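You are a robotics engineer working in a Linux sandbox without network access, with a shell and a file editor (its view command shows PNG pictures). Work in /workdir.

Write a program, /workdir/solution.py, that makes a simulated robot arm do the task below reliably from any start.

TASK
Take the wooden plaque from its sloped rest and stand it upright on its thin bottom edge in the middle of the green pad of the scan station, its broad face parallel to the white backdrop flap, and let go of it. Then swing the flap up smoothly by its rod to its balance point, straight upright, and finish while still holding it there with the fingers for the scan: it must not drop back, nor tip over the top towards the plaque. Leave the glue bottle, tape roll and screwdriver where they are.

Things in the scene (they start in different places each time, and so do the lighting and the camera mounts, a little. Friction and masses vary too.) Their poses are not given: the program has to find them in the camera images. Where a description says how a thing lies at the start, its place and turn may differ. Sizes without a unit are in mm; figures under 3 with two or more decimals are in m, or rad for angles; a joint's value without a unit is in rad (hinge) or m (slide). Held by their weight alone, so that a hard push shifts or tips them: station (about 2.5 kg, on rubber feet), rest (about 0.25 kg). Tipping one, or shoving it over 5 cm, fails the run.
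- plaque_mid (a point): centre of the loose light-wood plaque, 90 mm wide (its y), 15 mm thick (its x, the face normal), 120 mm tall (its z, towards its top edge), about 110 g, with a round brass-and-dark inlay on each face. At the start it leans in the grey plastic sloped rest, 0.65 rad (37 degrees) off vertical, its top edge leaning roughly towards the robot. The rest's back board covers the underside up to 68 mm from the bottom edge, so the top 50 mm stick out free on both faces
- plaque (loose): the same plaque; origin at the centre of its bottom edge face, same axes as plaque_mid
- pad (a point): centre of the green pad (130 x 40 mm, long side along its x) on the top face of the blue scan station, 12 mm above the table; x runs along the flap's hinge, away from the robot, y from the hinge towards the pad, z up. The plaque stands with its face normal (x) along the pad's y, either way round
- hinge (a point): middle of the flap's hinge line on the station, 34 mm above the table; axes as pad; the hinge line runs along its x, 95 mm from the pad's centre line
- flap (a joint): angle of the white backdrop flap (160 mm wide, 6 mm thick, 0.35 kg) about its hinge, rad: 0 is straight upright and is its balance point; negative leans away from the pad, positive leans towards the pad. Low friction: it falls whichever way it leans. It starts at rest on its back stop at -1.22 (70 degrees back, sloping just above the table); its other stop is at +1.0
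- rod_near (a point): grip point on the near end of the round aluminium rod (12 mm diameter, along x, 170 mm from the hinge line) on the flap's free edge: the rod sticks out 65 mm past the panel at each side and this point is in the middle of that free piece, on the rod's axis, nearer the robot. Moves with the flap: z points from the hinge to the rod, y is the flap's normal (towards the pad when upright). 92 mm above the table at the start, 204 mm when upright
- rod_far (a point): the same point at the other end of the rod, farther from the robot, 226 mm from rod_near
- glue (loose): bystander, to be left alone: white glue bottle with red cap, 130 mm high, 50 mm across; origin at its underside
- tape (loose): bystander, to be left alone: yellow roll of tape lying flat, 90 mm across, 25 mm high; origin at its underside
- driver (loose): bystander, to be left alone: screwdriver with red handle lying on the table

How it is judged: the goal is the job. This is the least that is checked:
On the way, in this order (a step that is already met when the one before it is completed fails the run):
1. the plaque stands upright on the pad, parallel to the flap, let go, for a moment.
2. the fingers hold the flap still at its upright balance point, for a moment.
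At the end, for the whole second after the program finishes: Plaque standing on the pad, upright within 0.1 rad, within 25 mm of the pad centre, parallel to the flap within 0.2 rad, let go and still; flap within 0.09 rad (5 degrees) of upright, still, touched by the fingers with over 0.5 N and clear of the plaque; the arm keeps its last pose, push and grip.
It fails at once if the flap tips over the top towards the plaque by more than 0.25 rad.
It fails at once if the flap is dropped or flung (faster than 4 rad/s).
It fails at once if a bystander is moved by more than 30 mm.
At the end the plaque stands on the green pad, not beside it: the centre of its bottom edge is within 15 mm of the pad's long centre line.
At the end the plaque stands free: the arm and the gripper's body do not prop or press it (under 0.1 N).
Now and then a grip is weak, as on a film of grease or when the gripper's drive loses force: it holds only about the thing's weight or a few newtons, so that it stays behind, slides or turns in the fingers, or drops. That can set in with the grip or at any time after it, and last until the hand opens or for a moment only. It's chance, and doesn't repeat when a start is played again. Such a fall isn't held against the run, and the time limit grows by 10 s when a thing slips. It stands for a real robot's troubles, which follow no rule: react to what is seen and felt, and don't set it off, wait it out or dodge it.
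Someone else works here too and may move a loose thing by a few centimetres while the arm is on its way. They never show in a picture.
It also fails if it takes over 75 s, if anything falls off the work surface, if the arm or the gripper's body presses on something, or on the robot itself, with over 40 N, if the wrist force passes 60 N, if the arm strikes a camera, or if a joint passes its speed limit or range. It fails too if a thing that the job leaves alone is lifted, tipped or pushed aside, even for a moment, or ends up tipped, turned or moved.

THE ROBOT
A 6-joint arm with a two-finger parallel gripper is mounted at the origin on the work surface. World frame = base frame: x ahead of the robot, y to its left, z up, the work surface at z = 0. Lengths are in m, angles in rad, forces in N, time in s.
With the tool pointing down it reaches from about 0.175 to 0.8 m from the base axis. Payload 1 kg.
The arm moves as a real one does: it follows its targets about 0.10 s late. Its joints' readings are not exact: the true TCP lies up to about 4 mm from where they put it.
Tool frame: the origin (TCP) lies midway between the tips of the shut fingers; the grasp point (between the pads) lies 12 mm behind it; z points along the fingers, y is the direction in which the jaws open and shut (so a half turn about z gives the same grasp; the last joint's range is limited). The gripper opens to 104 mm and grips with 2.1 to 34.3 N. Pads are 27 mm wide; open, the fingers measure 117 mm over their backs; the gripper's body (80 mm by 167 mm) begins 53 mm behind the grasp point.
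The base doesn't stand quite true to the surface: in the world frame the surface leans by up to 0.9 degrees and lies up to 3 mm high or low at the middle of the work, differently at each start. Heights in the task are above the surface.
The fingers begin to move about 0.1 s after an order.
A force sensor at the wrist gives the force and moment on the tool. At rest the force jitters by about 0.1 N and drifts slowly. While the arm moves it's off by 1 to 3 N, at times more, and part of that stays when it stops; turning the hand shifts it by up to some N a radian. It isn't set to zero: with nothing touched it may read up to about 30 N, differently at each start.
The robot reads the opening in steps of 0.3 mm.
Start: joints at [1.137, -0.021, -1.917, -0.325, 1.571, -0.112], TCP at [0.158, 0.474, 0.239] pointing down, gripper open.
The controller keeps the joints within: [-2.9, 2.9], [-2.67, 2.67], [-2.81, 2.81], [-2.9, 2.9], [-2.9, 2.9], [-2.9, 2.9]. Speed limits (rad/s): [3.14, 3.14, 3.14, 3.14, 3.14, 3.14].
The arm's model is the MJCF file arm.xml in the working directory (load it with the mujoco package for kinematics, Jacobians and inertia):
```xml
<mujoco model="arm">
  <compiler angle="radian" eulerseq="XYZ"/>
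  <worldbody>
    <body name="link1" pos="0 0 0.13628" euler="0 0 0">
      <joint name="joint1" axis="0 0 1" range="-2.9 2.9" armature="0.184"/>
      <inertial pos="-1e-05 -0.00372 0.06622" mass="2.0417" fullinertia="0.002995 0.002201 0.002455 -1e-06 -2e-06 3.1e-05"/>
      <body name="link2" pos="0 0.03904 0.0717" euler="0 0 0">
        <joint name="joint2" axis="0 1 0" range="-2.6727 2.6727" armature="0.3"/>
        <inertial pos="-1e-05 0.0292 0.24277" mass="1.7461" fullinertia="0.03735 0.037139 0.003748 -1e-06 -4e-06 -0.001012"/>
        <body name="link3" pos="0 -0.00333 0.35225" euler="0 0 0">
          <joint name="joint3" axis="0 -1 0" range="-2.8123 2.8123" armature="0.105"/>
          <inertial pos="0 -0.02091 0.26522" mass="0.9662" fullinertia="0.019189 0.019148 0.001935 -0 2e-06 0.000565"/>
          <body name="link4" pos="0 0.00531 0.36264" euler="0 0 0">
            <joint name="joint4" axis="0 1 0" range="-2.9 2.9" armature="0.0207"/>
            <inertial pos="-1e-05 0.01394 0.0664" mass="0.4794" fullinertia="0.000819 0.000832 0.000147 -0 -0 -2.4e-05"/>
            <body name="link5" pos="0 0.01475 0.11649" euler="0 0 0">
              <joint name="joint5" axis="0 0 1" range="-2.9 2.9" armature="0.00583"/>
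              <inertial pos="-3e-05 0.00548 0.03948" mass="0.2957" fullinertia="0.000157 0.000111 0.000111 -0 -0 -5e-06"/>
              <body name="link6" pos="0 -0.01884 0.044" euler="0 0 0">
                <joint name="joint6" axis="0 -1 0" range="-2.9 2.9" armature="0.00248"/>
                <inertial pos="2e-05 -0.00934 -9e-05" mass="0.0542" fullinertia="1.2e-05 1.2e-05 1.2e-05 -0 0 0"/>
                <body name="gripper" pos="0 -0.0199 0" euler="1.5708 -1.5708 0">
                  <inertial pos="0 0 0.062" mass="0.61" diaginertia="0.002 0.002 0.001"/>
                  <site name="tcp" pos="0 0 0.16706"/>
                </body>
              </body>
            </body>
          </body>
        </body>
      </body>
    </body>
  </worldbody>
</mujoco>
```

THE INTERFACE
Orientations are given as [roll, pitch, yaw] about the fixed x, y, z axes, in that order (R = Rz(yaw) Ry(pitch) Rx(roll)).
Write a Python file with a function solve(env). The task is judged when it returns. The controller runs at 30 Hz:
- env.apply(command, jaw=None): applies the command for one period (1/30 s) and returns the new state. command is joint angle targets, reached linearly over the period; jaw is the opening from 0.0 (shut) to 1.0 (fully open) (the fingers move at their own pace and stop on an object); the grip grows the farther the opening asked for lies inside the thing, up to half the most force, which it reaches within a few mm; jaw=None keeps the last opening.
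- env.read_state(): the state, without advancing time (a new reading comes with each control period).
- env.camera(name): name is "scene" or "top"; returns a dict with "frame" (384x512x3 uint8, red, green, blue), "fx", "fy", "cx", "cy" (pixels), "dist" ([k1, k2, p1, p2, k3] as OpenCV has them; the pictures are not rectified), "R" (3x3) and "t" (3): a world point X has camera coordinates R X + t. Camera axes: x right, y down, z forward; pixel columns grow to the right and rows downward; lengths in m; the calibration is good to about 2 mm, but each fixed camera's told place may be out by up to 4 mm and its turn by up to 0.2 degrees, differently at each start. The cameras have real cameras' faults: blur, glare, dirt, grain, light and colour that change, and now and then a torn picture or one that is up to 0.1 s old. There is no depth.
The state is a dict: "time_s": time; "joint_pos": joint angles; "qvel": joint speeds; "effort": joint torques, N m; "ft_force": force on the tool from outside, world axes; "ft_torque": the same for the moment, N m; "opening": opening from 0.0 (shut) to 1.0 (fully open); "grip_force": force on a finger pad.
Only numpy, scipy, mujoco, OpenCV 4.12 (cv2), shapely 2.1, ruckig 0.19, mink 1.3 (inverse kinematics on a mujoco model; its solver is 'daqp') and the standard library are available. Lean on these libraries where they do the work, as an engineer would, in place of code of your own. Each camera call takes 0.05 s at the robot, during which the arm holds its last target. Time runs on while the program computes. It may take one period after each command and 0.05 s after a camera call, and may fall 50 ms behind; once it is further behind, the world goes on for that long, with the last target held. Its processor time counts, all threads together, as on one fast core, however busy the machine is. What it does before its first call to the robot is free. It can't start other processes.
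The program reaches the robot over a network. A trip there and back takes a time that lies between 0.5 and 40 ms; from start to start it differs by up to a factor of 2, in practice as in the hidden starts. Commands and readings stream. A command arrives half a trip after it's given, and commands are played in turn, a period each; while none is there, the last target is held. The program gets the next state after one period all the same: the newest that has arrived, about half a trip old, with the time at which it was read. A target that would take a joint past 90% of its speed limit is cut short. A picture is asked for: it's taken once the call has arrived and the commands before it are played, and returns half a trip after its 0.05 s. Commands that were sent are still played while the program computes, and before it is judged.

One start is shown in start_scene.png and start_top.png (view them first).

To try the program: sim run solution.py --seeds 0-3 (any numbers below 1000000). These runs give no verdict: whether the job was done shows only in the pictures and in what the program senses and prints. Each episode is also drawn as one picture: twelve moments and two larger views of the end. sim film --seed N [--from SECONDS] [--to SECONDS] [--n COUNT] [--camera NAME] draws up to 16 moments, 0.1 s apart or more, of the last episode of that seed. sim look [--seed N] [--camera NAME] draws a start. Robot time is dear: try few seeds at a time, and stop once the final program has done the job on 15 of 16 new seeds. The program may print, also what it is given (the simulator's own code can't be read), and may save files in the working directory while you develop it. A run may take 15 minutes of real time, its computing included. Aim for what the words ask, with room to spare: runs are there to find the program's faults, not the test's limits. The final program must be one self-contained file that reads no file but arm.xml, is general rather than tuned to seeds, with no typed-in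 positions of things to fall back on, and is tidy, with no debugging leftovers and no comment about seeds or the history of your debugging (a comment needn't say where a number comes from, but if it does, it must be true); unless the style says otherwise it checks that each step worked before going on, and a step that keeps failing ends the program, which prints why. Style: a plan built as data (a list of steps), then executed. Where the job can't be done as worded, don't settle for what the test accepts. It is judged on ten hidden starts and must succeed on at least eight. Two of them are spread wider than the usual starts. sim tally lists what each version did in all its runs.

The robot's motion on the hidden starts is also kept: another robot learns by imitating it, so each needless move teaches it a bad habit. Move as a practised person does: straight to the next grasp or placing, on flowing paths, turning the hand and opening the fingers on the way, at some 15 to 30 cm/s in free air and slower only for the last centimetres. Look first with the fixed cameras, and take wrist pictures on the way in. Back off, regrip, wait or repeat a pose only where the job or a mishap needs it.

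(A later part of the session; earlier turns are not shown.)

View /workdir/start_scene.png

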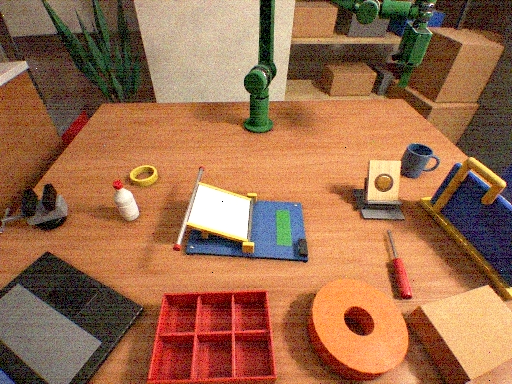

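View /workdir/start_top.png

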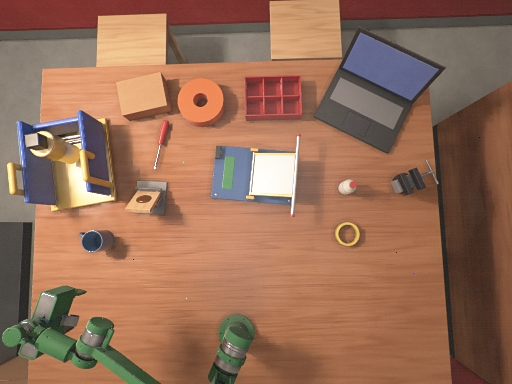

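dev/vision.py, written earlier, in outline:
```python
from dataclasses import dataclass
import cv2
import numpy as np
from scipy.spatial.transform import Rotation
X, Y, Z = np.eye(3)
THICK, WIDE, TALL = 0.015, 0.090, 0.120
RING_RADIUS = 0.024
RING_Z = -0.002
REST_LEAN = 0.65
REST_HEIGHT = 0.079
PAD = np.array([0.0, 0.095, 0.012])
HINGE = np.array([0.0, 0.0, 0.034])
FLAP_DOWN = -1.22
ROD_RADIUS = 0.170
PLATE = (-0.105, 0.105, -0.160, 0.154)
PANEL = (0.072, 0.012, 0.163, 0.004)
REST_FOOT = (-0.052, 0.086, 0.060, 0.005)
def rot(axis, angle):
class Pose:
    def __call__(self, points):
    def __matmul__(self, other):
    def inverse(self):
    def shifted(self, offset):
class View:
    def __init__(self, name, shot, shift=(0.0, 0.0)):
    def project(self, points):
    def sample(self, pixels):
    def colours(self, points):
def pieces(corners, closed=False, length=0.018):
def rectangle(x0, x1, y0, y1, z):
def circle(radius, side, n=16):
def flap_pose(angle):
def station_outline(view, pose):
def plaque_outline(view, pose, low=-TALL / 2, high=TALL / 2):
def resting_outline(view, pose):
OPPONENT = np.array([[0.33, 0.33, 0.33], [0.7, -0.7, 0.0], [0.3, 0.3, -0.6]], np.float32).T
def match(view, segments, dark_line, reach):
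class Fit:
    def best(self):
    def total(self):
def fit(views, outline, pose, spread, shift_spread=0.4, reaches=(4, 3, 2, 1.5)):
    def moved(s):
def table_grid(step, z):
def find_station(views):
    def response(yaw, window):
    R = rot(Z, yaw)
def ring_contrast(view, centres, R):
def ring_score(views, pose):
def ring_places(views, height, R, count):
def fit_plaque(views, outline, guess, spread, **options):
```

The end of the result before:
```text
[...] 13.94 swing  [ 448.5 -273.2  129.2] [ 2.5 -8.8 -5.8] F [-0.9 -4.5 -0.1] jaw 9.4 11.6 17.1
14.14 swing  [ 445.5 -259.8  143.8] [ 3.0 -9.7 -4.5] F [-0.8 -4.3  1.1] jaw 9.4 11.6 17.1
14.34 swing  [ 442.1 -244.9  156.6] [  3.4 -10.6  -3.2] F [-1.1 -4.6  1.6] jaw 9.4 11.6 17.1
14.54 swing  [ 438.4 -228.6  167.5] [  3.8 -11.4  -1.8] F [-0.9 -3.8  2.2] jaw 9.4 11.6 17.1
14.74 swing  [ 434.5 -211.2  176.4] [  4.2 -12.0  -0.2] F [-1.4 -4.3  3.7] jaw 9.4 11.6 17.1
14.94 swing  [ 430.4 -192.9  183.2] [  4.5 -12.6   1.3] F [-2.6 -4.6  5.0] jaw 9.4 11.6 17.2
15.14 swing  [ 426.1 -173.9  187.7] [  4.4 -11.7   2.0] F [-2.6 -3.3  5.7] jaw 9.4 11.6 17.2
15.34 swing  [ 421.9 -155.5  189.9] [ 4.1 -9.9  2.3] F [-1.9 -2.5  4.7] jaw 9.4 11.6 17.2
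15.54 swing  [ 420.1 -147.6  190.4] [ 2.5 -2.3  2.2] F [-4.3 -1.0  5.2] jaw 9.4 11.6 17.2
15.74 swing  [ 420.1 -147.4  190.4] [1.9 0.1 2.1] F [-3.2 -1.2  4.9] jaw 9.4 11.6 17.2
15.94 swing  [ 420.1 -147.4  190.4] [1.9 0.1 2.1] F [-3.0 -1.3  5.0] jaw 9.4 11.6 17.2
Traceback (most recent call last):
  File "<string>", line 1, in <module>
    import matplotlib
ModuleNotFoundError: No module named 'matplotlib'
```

```bash
cd /workdir; cat > dev/v2.py <<'E'
import pickle,sys
from vision import *
rows=[]
for f in sys.argv[1:]:
    L,sh,sp,sR,pp,pR=pickle.load(open(f,'rb'));S=Pose(sp,sR)
    for n in('scene','top'):
        r=[]
        for k,c in (('pre',pp),('closed',pp),('hover',S(PAD+Z*.06)),('rod',S(PAD+Z*.06)),('end',S([0,.05,.12]))):
            v=View(n,sh[k][n]);u=v.project(c).astype(int);r.append(cv2.resize(sh[k][n]['frame'][u[1]-48:u[1]+48,u[0]-48:u[0]+48],None,fx=4,fy=4,interpolation=cv2.INTER_CUBIC))
        rows.append(np.hstack(r))
cv2.imwrite('pics/a.png',np.vstack(rows)[...,::-1])
E
python dev/v2.py data/p5919.pkl data/p5922.pkl
```

View /workdir/pics/a.png

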